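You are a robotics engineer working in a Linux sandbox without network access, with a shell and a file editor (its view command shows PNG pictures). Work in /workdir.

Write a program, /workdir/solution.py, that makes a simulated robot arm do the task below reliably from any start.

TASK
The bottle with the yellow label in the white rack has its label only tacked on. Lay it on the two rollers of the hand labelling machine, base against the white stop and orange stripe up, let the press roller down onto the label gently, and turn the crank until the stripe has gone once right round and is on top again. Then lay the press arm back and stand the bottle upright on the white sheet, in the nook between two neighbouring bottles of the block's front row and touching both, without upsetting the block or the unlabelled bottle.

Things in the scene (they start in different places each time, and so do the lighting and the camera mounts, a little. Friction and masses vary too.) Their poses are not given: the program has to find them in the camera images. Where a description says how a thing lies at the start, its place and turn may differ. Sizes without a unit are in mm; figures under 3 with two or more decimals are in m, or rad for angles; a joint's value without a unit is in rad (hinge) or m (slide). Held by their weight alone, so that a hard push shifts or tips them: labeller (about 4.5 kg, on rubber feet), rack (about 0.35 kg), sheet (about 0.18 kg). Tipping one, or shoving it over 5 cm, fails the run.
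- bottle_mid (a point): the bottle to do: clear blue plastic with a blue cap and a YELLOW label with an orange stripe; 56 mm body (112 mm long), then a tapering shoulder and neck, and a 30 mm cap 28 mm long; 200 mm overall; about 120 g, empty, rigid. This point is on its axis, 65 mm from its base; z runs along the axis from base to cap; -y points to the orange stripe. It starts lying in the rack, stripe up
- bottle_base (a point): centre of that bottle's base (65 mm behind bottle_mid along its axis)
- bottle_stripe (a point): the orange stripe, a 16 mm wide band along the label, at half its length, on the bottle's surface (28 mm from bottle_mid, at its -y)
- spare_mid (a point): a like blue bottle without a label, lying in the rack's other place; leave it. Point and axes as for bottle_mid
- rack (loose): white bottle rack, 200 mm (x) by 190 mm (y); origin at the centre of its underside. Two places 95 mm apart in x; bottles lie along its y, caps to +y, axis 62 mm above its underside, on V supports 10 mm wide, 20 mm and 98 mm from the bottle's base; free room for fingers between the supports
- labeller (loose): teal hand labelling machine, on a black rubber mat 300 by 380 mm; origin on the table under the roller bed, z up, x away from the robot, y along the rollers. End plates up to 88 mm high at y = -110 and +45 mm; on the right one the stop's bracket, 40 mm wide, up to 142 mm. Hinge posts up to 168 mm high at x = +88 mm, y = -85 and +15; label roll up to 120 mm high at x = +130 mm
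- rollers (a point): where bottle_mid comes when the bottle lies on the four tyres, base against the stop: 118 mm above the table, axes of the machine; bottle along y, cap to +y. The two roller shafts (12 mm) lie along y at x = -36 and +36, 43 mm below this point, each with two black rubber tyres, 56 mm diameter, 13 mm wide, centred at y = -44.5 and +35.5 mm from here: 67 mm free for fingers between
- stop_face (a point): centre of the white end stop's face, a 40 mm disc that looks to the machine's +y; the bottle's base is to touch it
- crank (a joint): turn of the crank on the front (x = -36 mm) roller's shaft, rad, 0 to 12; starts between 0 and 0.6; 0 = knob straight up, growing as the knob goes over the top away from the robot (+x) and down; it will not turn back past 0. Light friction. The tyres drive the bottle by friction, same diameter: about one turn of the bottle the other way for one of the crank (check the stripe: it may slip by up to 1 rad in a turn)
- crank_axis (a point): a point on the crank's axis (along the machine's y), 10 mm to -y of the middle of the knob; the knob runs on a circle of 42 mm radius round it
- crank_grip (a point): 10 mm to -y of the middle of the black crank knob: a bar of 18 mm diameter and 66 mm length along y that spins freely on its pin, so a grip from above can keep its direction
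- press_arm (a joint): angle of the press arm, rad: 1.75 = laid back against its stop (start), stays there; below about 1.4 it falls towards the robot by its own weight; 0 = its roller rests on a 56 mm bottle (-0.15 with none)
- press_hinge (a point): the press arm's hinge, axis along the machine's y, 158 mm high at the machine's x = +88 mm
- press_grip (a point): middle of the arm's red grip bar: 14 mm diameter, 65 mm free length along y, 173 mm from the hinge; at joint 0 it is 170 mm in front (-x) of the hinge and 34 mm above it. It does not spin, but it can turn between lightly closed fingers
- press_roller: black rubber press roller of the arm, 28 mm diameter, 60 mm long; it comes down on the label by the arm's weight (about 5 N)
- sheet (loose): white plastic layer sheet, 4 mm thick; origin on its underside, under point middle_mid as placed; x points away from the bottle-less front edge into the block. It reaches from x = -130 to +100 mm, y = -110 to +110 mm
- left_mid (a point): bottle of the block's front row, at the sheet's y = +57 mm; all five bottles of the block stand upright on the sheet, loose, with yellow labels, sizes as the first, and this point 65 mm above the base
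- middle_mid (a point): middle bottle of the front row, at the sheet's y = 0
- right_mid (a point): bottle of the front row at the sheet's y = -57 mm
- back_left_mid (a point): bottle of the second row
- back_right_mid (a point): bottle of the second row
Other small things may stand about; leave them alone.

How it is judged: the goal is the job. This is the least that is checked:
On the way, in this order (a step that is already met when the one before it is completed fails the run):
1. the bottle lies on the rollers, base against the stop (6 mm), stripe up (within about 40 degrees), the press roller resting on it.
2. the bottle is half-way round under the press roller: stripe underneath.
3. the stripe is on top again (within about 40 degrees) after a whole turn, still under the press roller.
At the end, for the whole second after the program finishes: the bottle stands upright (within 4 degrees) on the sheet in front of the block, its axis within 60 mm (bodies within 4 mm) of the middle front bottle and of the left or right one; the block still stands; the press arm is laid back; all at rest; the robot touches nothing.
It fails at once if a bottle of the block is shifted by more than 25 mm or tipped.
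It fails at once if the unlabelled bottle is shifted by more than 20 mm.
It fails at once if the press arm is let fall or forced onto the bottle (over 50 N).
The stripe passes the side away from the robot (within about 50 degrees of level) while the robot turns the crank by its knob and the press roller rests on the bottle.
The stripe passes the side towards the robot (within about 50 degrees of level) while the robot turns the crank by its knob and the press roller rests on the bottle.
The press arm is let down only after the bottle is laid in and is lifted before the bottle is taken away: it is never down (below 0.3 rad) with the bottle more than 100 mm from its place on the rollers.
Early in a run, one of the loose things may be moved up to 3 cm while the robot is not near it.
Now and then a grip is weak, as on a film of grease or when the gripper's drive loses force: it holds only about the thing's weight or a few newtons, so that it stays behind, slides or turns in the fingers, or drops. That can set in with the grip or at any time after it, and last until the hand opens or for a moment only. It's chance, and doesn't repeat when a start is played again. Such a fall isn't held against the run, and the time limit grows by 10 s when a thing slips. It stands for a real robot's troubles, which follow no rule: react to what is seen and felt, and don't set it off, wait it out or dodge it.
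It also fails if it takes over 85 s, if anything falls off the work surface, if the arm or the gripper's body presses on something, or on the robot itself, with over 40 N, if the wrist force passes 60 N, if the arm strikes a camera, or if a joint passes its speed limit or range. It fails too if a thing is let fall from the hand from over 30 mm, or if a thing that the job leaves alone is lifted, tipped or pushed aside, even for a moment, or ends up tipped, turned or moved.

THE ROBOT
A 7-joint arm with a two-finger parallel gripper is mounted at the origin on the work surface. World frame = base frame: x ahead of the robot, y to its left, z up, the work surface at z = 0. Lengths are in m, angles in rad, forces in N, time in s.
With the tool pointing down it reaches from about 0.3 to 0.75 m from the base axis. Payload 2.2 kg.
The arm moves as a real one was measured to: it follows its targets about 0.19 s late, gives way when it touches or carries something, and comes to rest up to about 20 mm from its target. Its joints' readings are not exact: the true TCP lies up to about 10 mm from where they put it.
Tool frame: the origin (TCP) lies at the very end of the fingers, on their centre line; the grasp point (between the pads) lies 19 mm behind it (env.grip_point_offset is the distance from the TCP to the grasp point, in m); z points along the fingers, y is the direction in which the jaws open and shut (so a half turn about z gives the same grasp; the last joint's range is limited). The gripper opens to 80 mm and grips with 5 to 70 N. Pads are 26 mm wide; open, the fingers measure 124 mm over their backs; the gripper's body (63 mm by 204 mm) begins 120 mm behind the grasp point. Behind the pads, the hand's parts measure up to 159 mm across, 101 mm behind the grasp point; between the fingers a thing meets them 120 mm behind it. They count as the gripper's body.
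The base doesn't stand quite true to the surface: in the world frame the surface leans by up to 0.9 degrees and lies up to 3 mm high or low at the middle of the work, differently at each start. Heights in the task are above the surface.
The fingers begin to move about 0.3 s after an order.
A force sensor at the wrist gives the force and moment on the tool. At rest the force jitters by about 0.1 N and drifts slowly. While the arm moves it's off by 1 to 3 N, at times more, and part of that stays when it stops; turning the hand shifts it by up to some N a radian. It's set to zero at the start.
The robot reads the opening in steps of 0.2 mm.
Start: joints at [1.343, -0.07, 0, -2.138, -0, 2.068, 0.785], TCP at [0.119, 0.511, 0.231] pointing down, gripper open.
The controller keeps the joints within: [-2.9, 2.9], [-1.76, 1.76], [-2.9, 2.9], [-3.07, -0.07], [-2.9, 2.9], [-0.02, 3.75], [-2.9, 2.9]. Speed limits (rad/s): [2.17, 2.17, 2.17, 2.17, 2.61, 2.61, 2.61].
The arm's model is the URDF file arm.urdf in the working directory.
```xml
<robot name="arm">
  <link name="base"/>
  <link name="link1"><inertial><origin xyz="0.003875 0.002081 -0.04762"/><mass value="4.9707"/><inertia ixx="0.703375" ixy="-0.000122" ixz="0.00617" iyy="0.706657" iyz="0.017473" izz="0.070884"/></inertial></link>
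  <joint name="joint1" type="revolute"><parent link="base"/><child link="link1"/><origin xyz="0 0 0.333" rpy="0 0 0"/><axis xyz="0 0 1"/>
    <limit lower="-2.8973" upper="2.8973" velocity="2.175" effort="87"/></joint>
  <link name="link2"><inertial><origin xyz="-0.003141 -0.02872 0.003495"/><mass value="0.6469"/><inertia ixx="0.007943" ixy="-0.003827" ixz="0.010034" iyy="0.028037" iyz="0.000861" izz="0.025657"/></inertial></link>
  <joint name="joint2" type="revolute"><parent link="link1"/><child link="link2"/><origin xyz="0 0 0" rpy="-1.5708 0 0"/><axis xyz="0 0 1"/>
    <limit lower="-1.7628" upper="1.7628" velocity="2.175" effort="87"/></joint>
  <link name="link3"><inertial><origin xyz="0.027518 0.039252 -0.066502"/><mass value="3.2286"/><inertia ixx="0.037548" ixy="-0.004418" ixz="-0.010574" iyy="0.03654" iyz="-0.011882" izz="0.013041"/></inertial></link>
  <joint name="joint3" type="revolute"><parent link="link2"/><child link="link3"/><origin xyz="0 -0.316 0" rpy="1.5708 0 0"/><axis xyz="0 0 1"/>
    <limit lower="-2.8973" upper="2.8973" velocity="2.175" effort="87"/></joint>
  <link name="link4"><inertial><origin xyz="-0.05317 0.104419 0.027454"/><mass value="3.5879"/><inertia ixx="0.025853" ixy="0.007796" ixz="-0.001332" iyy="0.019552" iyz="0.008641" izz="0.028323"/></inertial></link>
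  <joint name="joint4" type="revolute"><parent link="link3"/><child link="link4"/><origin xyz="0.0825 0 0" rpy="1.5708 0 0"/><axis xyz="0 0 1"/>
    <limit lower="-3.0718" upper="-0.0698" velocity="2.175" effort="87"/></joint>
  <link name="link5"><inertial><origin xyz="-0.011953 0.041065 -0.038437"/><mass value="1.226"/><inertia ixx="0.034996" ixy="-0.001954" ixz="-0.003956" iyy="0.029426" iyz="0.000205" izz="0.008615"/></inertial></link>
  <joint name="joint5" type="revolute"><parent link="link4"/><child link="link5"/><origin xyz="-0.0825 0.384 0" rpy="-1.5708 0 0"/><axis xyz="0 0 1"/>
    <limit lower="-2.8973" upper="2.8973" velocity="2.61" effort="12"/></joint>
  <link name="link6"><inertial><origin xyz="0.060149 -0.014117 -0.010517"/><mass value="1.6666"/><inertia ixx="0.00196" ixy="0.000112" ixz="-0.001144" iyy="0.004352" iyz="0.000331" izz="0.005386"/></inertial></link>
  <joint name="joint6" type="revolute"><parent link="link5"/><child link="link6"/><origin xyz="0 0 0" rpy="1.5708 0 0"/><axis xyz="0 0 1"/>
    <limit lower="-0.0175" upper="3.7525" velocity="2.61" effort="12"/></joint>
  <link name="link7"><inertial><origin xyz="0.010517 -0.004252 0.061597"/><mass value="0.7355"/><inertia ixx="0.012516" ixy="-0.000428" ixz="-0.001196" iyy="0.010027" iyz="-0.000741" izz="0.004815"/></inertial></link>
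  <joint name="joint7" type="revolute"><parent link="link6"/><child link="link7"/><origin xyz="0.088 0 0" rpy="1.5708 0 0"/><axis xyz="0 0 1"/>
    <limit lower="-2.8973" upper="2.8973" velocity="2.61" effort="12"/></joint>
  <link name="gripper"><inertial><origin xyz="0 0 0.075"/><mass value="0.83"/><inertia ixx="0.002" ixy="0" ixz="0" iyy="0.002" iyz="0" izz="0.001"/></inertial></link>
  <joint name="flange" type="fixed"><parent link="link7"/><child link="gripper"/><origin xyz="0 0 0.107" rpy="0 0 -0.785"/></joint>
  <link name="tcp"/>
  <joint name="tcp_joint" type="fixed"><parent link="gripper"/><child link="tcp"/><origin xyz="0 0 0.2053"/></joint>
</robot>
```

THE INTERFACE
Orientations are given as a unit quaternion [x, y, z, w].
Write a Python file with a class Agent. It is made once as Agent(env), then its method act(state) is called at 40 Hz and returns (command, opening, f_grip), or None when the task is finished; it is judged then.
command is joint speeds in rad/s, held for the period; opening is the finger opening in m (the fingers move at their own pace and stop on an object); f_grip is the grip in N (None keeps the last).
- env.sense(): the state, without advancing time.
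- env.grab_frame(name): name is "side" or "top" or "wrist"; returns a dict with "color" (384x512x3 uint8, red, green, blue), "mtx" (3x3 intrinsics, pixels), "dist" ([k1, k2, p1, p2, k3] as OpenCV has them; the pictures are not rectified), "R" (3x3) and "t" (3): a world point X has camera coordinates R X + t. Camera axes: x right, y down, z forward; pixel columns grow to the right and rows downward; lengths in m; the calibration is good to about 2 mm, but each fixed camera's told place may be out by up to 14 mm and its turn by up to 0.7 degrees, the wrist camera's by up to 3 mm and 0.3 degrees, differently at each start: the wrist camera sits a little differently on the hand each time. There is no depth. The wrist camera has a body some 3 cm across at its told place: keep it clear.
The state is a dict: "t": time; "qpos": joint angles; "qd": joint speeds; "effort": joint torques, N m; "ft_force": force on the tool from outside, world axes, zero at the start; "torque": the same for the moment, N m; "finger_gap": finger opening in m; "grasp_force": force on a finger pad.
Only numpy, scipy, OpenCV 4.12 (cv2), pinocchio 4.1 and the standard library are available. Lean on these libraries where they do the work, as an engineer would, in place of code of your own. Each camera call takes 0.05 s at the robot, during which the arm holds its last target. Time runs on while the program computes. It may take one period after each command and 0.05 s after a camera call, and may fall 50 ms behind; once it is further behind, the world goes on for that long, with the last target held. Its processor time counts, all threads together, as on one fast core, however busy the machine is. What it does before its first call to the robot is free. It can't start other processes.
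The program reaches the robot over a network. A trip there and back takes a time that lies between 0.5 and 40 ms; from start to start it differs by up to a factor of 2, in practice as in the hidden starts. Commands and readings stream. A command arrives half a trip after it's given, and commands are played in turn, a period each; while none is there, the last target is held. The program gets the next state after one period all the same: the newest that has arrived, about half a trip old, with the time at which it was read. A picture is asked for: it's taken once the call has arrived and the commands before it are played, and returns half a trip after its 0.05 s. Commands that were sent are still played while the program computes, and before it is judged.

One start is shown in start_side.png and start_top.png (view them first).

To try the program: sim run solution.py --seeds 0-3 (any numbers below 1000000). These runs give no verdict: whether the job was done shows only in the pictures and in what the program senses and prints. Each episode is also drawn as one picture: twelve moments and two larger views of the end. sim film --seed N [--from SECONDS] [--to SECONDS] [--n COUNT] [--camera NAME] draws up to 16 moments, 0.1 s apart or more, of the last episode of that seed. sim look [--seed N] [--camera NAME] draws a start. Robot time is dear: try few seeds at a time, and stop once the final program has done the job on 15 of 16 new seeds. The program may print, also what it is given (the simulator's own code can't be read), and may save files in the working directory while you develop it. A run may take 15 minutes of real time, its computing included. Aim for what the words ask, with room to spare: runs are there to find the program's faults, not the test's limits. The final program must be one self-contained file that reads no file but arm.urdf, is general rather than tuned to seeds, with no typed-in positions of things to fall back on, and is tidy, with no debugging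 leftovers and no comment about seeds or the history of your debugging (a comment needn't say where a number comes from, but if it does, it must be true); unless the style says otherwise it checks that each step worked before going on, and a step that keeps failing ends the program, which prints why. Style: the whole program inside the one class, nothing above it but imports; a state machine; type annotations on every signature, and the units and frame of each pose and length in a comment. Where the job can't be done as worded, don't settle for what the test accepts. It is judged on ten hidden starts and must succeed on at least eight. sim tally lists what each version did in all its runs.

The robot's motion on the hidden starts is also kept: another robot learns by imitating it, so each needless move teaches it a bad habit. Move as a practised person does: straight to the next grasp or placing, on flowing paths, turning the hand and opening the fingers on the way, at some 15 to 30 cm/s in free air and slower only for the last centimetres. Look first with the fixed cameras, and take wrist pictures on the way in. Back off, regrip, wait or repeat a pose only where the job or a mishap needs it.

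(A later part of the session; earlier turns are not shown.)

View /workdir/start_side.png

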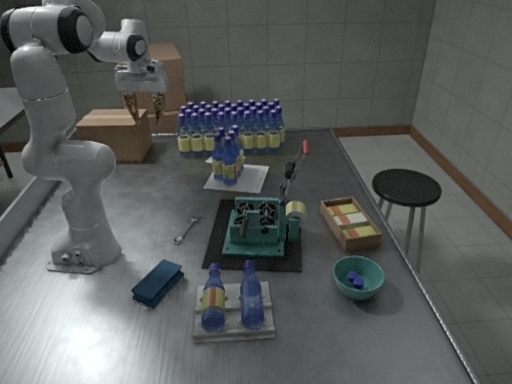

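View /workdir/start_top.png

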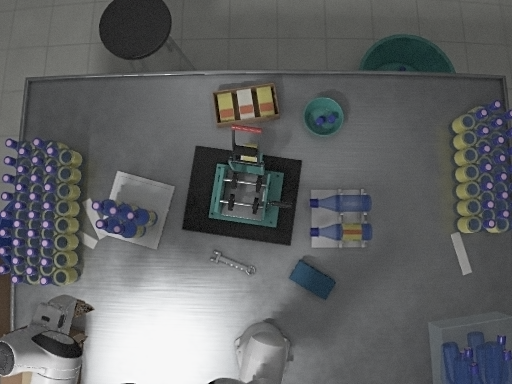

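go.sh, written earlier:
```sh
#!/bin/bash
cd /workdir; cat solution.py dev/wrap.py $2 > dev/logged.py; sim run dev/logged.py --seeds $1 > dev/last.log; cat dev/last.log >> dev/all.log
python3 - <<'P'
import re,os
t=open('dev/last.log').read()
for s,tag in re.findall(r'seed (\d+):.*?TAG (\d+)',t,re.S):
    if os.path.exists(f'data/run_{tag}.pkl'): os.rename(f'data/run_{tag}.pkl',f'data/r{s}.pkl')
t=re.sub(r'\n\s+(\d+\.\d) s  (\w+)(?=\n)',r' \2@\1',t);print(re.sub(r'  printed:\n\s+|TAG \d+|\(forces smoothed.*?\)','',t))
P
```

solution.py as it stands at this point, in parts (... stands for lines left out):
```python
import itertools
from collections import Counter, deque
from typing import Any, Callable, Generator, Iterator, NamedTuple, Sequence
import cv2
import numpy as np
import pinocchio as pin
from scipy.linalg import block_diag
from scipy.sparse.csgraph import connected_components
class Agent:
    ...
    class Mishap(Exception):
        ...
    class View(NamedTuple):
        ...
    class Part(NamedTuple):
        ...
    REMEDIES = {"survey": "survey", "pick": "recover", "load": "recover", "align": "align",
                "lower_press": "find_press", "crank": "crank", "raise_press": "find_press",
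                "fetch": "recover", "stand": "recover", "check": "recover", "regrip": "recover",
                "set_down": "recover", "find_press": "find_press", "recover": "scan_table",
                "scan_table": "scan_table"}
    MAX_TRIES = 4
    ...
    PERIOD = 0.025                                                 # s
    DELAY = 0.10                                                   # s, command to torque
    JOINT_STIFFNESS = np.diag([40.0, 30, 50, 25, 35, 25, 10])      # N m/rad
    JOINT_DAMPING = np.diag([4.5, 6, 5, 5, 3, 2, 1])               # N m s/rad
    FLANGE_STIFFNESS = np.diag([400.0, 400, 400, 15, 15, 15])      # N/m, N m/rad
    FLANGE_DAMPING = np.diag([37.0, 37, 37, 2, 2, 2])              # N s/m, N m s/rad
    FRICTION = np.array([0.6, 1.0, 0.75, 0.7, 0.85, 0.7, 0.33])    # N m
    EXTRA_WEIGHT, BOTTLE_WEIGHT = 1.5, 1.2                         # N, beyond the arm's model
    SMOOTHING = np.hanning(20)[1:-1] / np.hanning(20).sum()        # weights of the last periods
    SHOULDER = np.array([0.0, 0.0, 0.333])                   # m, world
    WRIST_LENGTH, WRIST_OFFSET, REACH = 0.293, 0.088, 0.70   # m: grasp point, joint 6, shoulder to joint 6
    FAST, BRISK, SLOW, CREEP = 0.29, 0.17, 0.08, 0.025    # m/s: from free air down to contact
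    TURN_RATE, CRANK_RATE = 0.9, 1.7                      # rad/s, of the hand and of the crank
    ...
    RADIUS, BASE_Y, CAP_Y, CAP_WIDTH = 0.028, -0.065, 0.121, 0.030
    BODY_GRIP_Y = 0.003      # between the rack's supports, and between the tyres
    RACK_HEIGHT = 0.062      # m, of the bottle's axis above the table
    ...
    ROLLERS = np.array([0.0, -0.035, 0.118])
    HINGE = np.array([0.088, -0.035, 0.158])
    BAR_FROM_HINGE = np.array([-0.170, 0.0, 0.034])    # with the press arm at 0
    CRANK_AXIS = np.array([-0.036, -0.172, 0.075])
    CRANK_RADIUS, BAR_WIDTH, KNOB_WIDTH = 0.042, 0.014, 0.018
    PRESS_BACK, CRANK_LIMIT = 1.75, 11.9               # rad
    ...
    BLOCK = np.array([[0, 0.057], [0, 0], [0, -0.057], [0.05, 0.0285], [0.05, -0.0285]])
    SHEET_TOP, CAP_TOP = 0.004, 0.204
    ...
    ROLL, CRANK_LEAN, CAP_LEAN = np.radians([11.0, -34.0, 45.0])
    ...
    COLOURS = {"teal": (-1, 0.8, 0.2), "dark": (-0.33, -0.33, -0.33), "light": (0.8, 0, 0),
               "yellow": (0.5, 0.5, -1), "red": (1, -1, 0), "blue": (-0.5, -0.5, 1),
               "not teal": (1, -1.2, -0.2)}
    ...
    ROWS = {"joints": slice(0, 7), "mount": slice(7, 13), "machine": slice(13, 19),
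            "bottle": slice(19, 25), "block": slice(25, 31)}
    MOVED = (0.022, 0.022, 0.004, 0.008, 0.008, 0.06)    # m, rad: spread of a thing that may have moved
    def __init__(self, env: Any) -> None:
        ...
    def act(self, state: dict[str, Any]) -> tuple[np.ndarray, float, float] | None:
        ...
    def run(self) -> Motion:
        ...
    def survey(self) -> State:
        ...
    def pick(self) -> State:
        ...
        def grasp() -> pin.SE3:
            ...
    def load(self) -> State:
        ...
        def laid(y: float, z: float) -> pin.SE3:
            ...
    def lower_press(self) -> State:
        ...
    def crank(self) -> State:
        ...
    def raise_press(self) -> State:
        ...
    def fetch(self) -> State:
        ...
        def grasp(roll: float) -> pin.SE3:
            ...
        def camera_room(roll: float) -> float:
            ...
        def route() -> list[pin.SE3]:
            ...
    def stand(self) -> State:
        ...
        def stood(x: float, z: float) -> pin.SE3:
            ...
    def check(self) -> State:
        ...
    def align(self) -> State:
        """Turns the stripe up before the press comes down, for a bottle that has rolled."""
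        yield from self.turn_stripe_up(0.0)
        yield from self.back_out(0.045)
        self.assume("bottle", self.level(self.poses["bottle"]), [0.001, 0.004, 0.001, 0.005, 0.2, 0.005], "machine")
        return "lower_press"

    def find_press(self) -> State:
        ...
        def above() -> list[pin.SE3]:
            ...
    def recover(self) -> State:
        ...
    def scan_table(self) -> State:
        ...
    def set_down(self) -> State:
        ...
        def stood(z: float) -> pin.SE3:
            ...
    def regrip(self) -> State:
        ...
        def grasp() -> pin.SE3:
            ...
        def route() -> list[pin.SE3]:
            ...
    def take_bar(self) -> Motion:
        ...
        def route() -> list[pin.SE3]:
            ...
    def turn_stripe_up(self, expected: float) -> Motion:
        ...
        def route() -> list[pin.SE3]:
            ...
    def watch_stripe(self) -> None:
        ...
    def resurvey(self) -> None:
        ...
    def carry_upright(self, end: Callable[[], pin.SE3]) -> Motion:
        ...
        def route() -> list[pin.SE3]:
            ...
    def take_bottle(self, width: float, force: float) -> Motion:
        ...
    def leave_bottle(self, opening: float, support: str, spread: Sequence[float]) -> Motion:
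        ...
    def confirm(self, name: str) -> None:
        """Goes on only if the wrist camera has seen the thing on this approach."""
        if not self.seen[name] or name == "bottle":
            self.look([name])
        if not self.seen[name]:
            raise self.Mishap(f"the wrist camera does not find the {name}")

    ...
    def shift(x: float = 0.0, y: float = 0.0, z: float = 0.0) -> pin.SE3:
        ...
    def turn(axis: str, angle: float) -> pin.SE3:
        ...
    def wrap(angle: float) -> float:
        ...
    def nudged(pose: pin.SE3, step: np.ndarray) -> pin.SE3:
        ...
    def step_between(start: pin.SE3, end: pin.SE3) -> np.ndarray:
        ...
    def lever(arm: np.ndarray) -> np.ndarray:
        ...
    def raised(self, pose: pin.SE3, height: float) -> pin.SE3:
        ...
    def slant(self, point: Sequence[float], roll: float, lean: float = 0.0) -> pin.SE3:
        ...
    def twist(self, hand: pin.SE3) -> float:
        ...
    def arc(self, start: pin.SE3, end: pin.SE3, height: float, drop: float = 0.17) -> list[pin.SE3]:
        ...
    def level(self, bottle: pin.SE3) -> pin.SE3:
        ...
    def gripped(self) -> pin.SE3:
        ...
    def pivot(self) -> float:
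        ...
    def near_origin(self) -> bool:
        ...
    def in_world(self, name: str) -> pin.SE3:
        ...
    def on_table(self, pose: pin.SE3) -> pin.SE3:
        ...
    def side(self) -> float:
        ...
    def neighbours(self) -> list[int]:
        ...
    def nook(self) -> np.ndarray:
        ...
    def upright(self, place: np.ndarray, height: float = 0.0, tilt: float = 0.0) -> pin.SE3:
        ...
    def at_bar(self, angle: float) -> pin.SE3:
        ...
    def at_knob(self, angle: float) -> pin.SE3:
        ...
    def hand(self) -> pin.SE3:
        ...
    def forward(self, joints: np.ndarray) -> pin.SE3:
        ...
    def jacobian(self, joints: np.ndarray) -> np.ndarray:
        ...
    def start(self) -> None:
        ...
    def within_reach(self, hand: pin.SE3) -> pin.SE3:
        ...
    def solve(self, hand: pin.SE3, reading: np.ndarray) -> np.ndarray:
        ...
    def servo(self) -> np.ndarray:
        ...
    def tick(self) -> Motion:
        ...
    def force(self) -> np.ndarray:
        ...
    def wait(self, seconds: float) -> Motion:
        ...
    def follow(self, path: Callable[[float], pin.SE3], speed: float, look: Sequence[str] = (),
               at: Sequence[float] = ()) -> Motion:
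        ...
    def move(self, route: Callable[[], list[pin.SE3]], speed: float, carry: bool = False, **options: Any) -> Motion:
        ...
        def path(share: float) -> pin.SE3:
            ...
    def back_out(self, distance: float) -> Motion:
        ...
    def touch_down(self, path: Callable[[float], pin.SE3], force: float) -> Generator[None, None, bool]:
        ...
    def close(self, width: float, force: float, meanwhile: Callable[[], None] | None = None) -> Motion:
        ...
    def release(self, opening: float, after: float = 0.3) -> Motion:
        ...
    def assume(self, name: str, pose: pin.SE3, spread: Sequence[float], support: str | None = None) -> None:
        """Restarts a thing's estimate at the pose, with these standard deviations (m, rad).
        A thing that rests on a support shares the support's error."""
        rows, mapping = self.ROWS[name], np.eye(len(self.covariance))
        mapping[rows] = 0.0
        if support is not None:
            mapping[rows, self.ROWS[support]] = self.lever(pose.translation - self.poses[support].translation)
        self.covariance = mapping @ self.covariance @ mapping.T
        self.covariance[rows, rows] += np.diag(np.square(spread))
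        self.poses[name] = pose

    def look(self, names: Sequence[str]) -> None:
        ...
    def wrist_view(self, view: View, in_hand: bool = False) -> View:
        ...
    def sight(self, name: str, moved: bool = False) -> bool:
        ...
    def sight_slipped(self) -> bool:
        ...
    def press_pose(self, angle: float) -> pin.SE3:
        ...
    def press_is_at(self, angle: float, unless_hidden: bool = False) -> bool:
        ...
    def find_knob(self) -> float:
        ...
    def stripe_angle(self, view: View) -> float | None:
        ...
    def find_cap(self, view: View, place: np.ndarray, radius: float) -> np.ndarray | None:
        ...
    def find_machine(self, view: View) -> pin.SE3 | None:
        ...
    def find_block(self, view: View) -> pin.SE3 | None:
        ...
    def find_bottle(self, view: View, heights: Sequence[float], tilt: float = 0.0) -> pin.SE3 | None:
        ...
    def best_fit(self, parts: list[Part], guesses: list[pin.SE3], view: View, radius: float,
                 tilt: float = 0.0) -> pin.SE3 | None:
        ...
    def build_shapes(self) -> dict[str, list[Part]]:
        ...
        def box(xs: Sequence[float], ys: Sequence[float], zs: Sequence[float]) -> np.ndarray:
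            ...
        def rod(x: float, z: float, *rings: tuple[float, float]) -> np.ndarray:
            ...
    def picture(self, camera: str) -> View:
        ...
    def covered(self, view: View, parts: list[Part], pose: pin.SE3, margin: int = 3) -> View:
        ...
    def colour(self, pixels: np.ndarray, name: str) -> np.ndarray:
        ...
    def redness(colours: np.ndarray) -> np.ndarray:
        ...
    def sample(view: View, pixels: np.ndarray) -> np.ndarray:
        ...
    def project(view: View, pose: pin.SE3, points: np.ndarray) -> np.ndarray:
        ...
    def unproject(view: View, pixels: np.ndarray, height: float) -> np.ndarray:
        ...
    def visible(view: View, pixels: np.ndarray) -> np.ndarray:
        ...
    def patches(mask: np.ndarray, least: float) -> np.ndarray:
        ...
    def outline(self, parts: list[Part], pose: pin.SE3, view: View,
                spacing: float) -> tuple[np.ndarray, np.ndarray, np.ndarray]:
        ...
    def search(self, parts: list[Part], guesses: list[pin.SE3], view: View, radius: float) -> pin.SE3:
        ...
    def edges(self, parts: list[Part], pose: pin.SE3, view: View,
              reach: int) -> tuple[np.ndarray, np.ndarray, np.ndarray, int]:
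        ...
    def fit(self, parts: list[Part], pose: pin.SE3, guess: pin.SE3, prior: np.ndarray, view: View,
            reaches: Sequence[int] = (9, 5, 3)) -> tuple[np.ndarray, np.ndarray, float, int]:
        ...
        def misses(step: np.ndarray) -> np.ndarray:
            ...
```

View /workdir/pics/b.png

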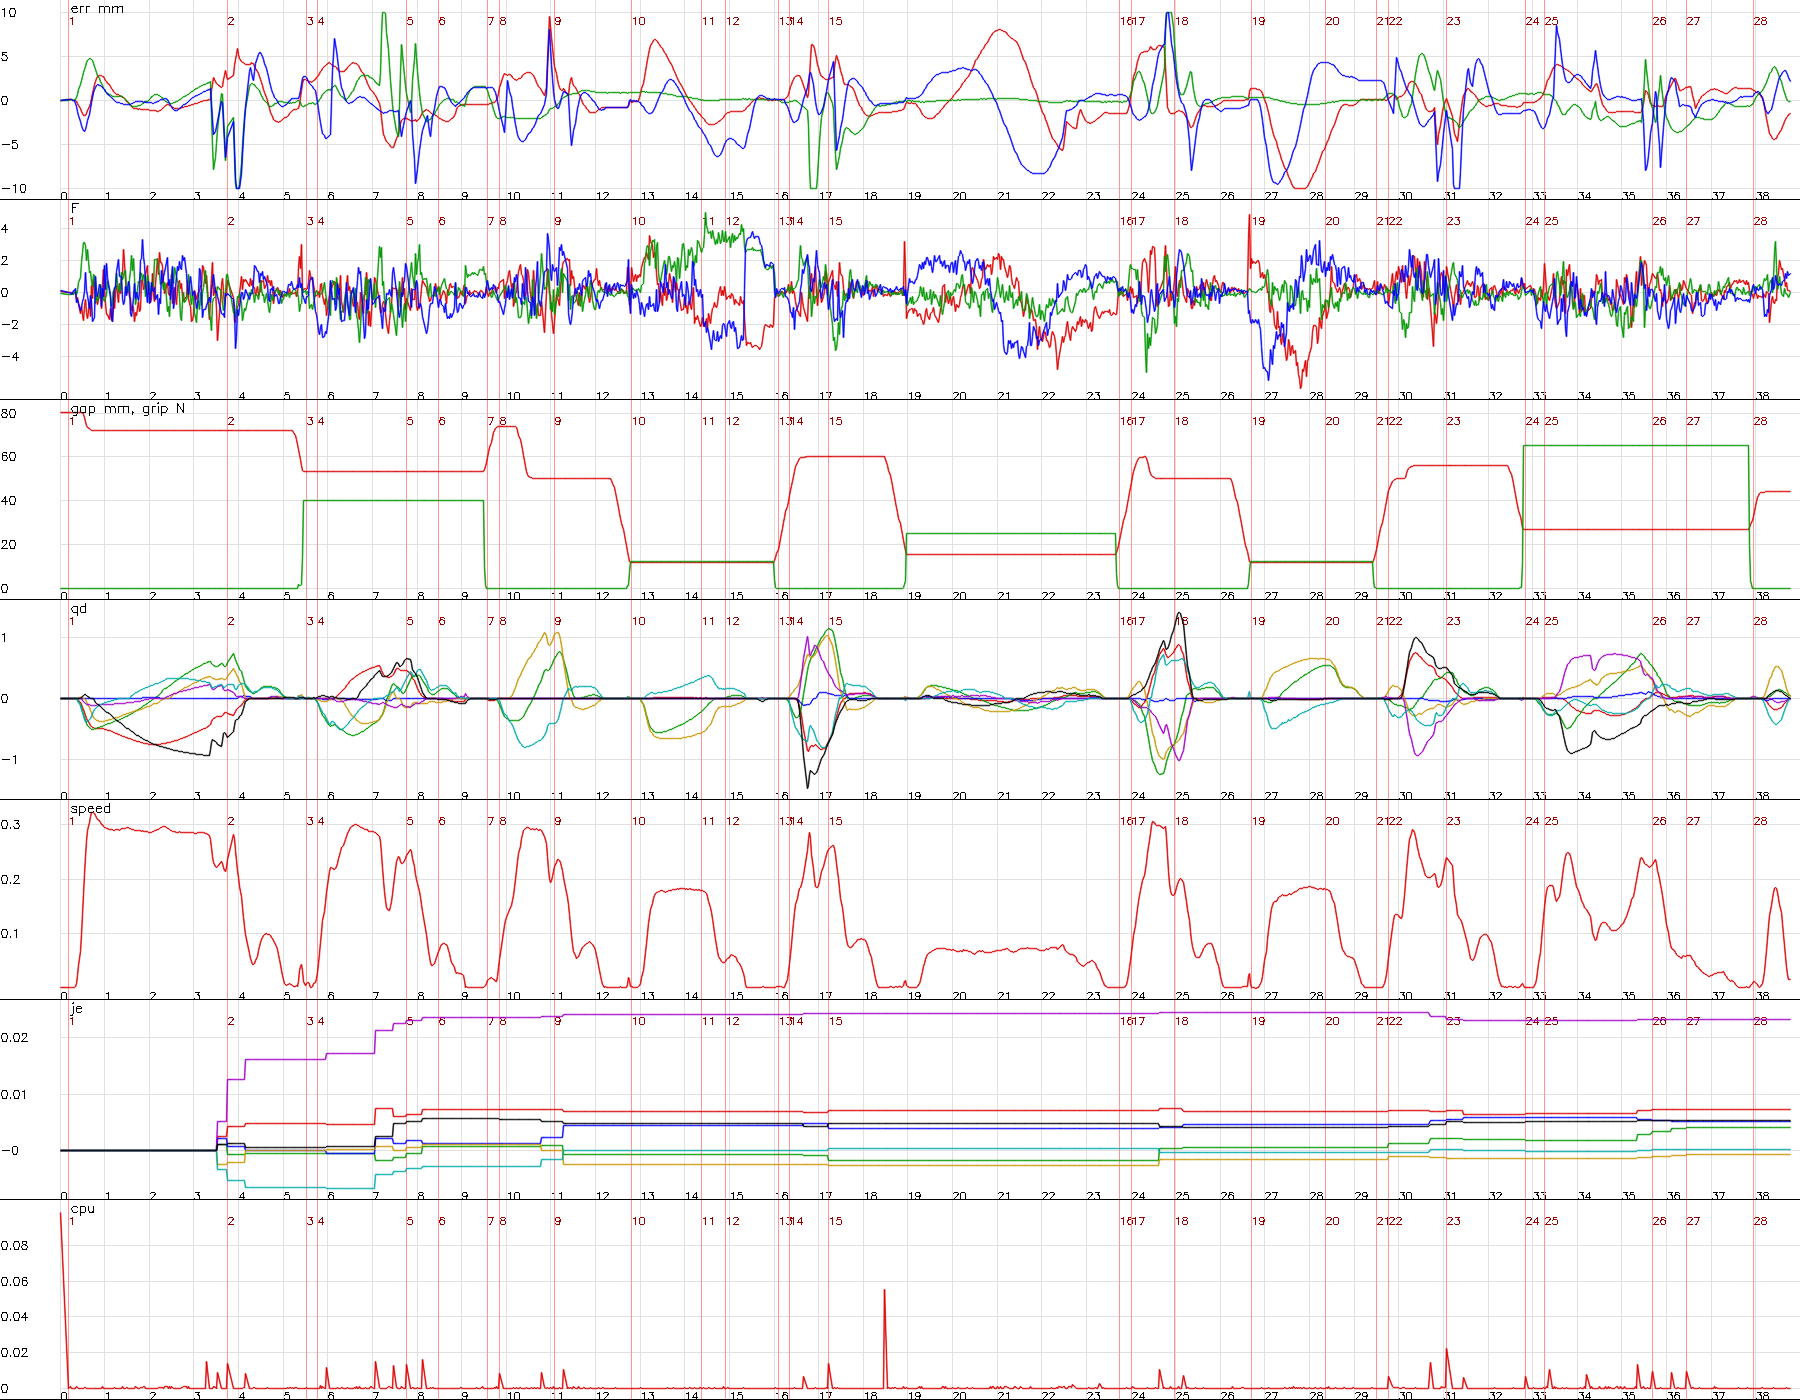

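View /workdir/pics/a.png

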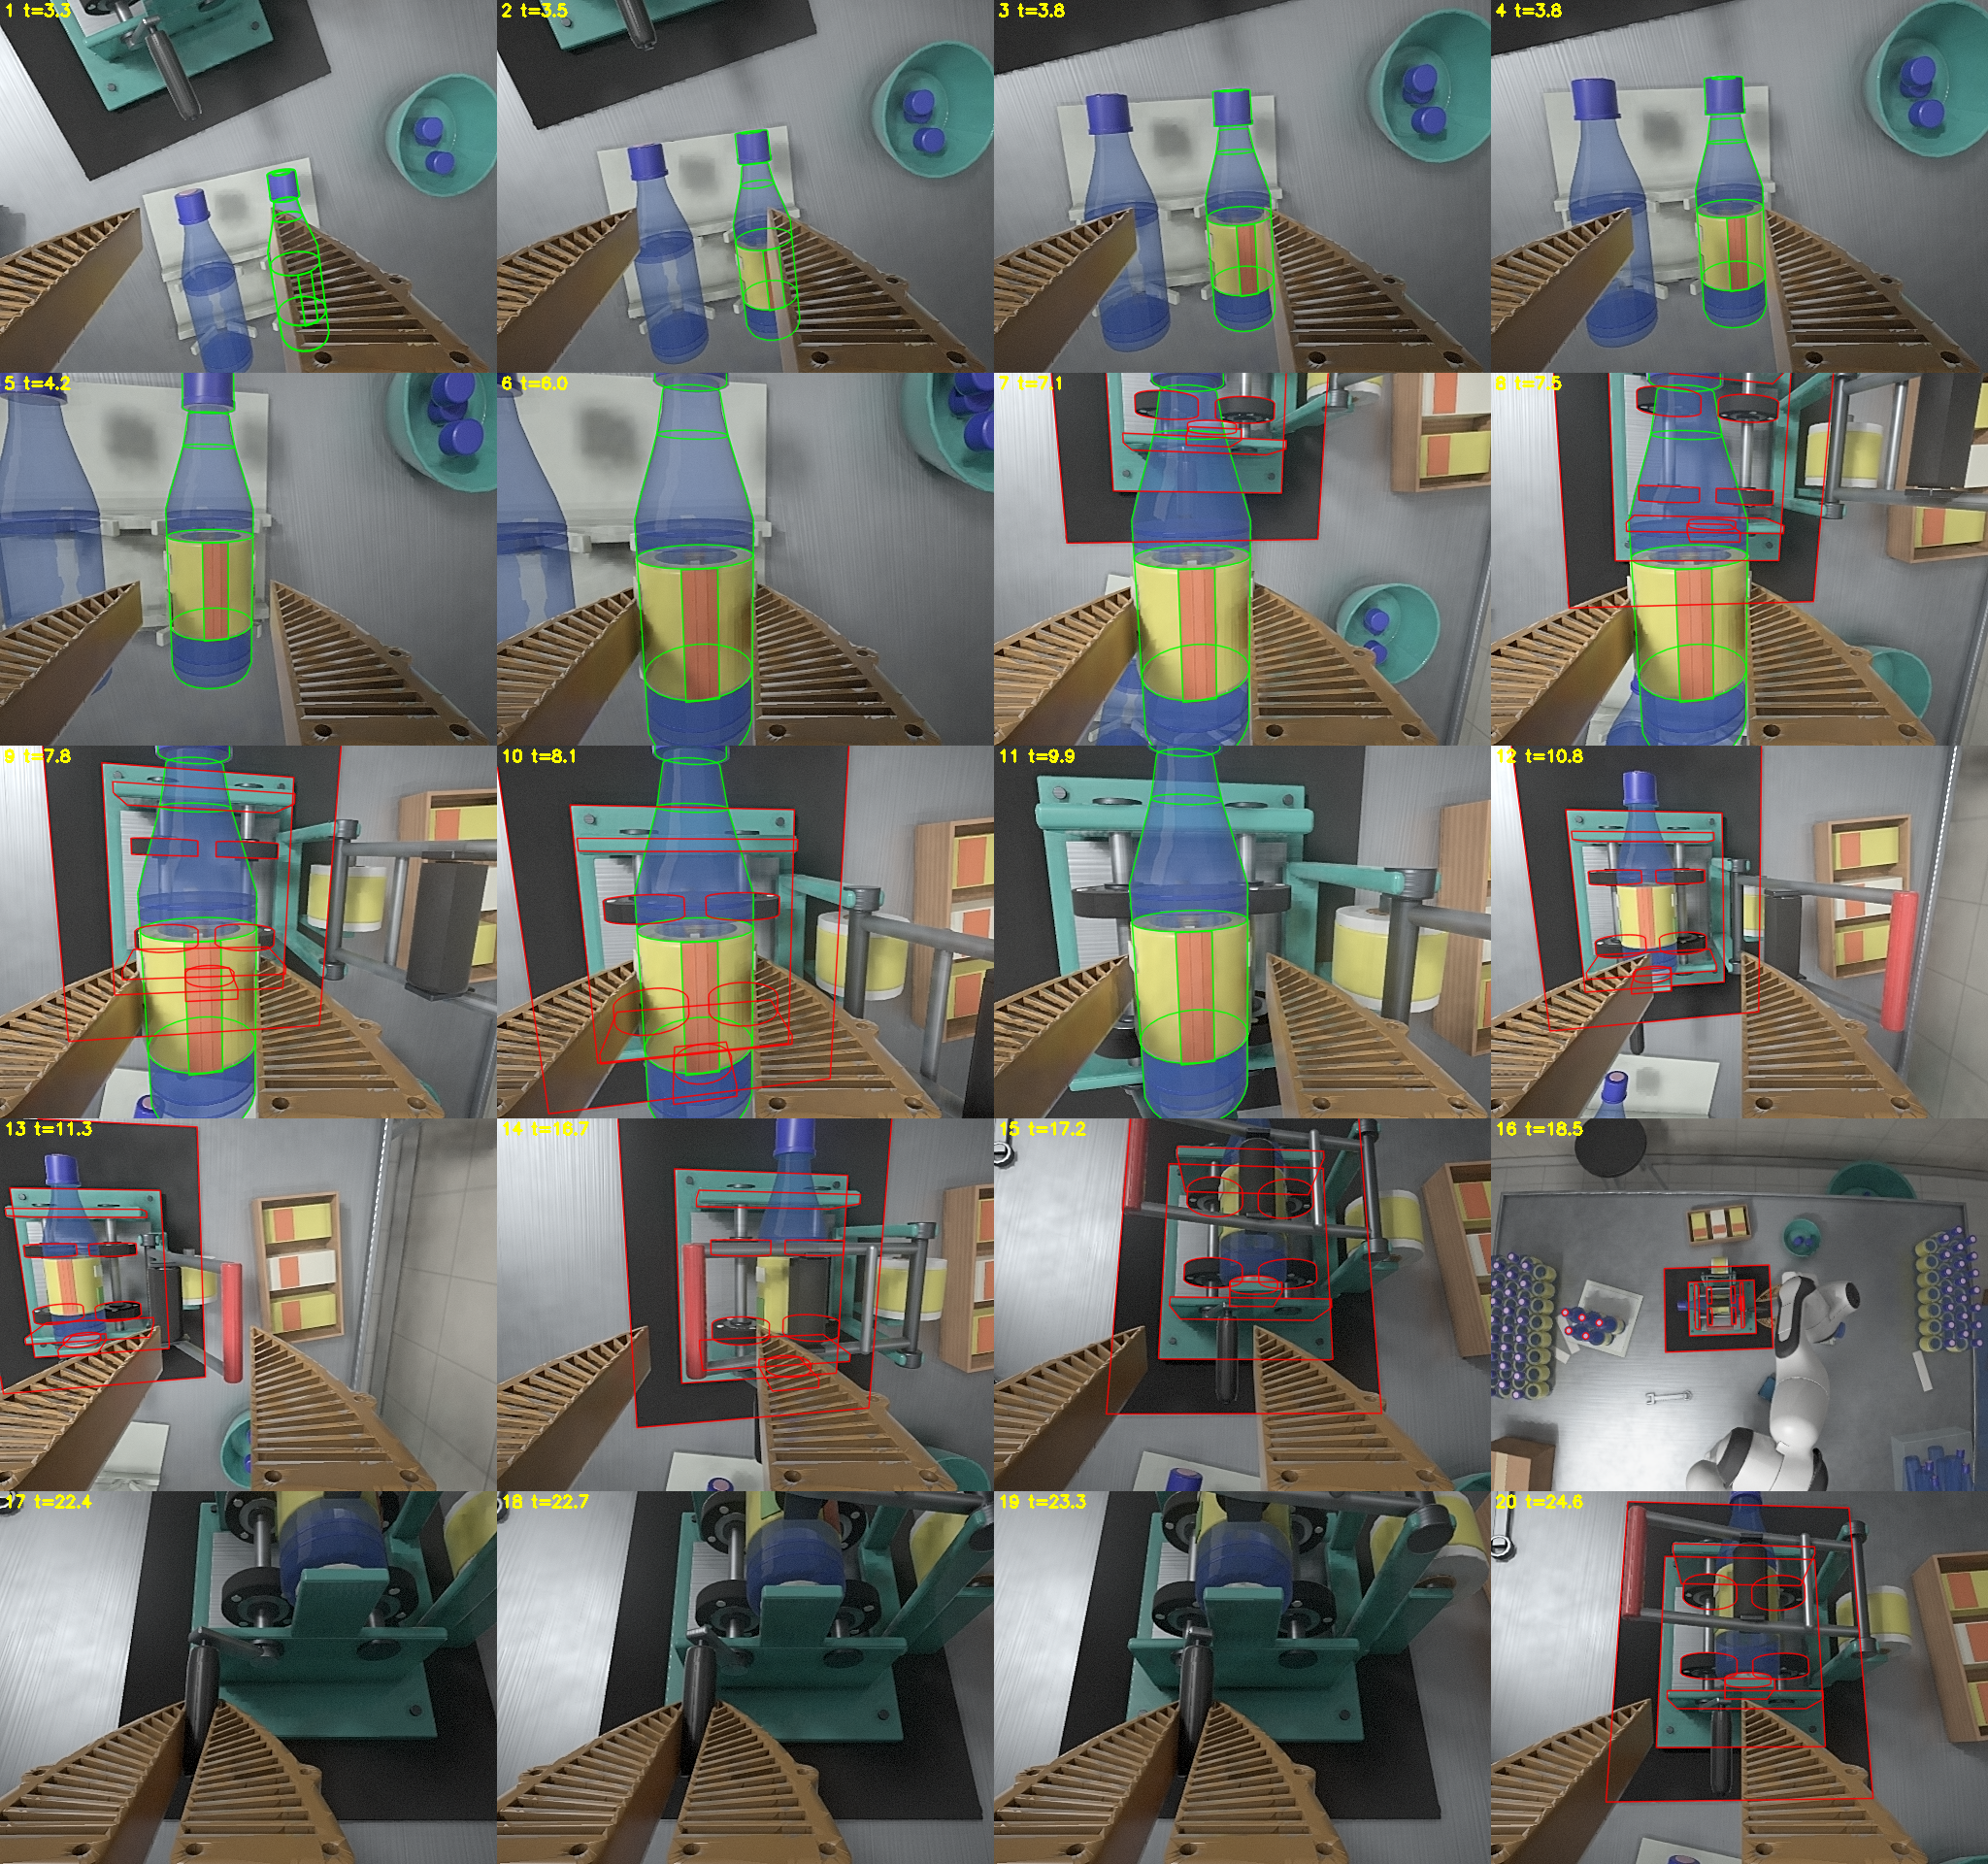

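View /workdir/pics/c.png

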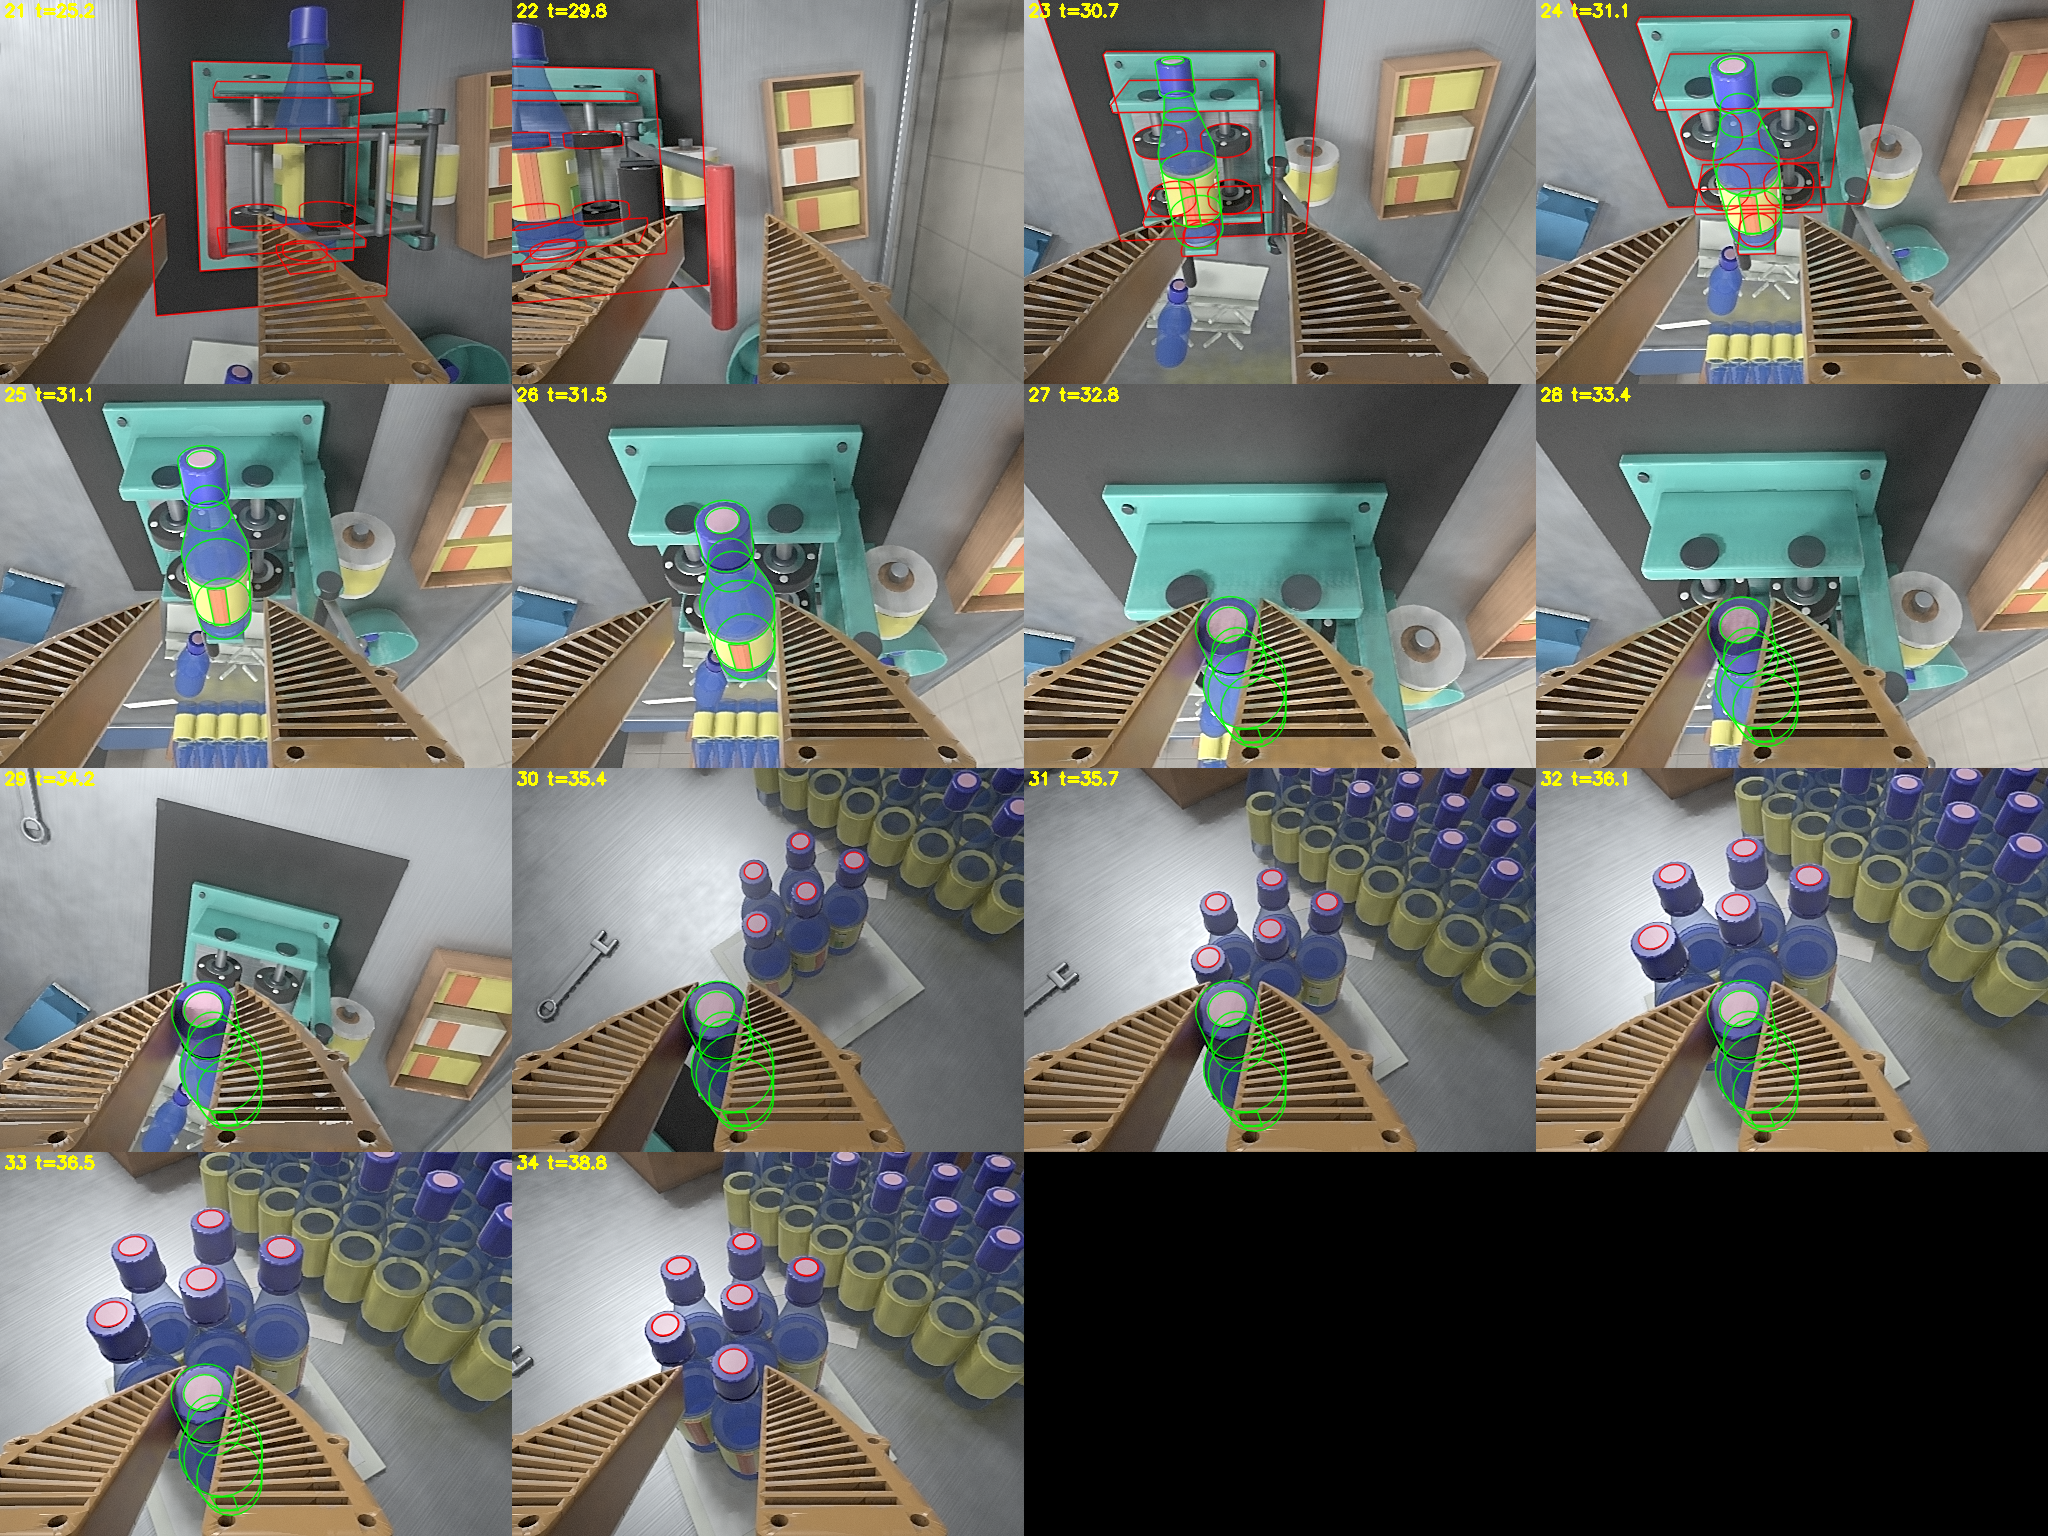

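```bash
cd /workdir && python3 - <<'P'
s=open('solution.py').read()
def rep(a,b,n=1):
    global s
    assert s.count(a)==n,(a,s.count(a));s=s.replace(a,b)
rep('''        if not self.seen[name] or name == "bottle":
''','''        if not self.seen[name]:
''')
rep('''        self.poses[name] = pose

    def look''','''        self.poses[name], self.seen[name] = pose, 0

    def look''')
rep('''        yield from self.turn_stripe_up(0.0)
        yield from self.back_out(0.045)
''','''        yield from self.turn_stripe_up(0.0)
''')
open('solution.py','w').write(s)
P
dev/go.sh 2-5
```

```text
seed 2: ran (56.63 s, 0.17 s of it while the program computed)
  peaks : {'wrist_N': 7.1, 'joint_speed': 0.6}
  printed: survey@0.0
     pick@0.2 load@5.7
     10.2 s  load: the bottle does not lie on the rollers against the stop recover@10.2 pick@11.1 load@13.1
     15.7 s  load: the bottle does not lie on the rollers against the stop recover@15.7 pick@16.6 load@18.6
     21.1 s  load: the bottle does not lie on the rollers against the stop recover@21.1 pick@22.0 load@24.0 lower_press@26.6 crank@32.9 raise_press@40.6 fetch@46.4 stand@49.3 check@54.3
     55.2 s  gaps to the neighbours: 0.4 and 0.6 mm done@55.2
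seed 3: ran (44.63 s, 0.14 s of it while the program computed)
  peaks : {'wrist_N': 10.26, 'joint_speed': 0.6}
  printed: survey@0.0
     pick@0.2 load@5.7
      6.2 s  load: it slipped from the fingers recover@6.2 pick@8.0 load@10.1 lower_press@14.3 crank@20.6 raise_press@28.6 fetch@34.4 stand@37.4 check@42.4
     43.2 s  gaps to the neighbours: 0.6 and 0.5 mm done@43.2
seed 4: ran (39.68 s, 0.12 s of it while the program computed)
  peaks : {'wrist_N': 5.35, 'joint_speed': 0.61}
  printed: survey@0.0
     pick@0.2 load@5.2 lower_press@9.4 crank@15.7 raise_press@23.7 fetch@29.4 stand@32.4 check@37.4
     38.3 s  gaps to the neighbours: 0.5 and 0.8 mm done@38.3
seed 5: ran (40.21 s, 0.17 s of it while the program computed)
  peaks : {'wrist_N': 5.77, 'joint_speed': 0.62}
  printed: survey@0.0
     pick@0.2 load@5.4 lower_press@9.7 crank@16.0 raise_press@24.0 fetch@29.7 stand@33.0 check@37.9
     38.8 s  gaps to the neighbours: 0.4 and 0.2 mm done@38.8
seed 2 drawn, picture: /workdir/pics/film_33_2.png
seed 3 drawn, picture: /workdir/pics/film_33_3.png
seed 4 drawn, picture: /workdir/pics/film_33_4.png
seed 5 drawn, picture: /workdir/pics/film_33_5.png
4 run
```

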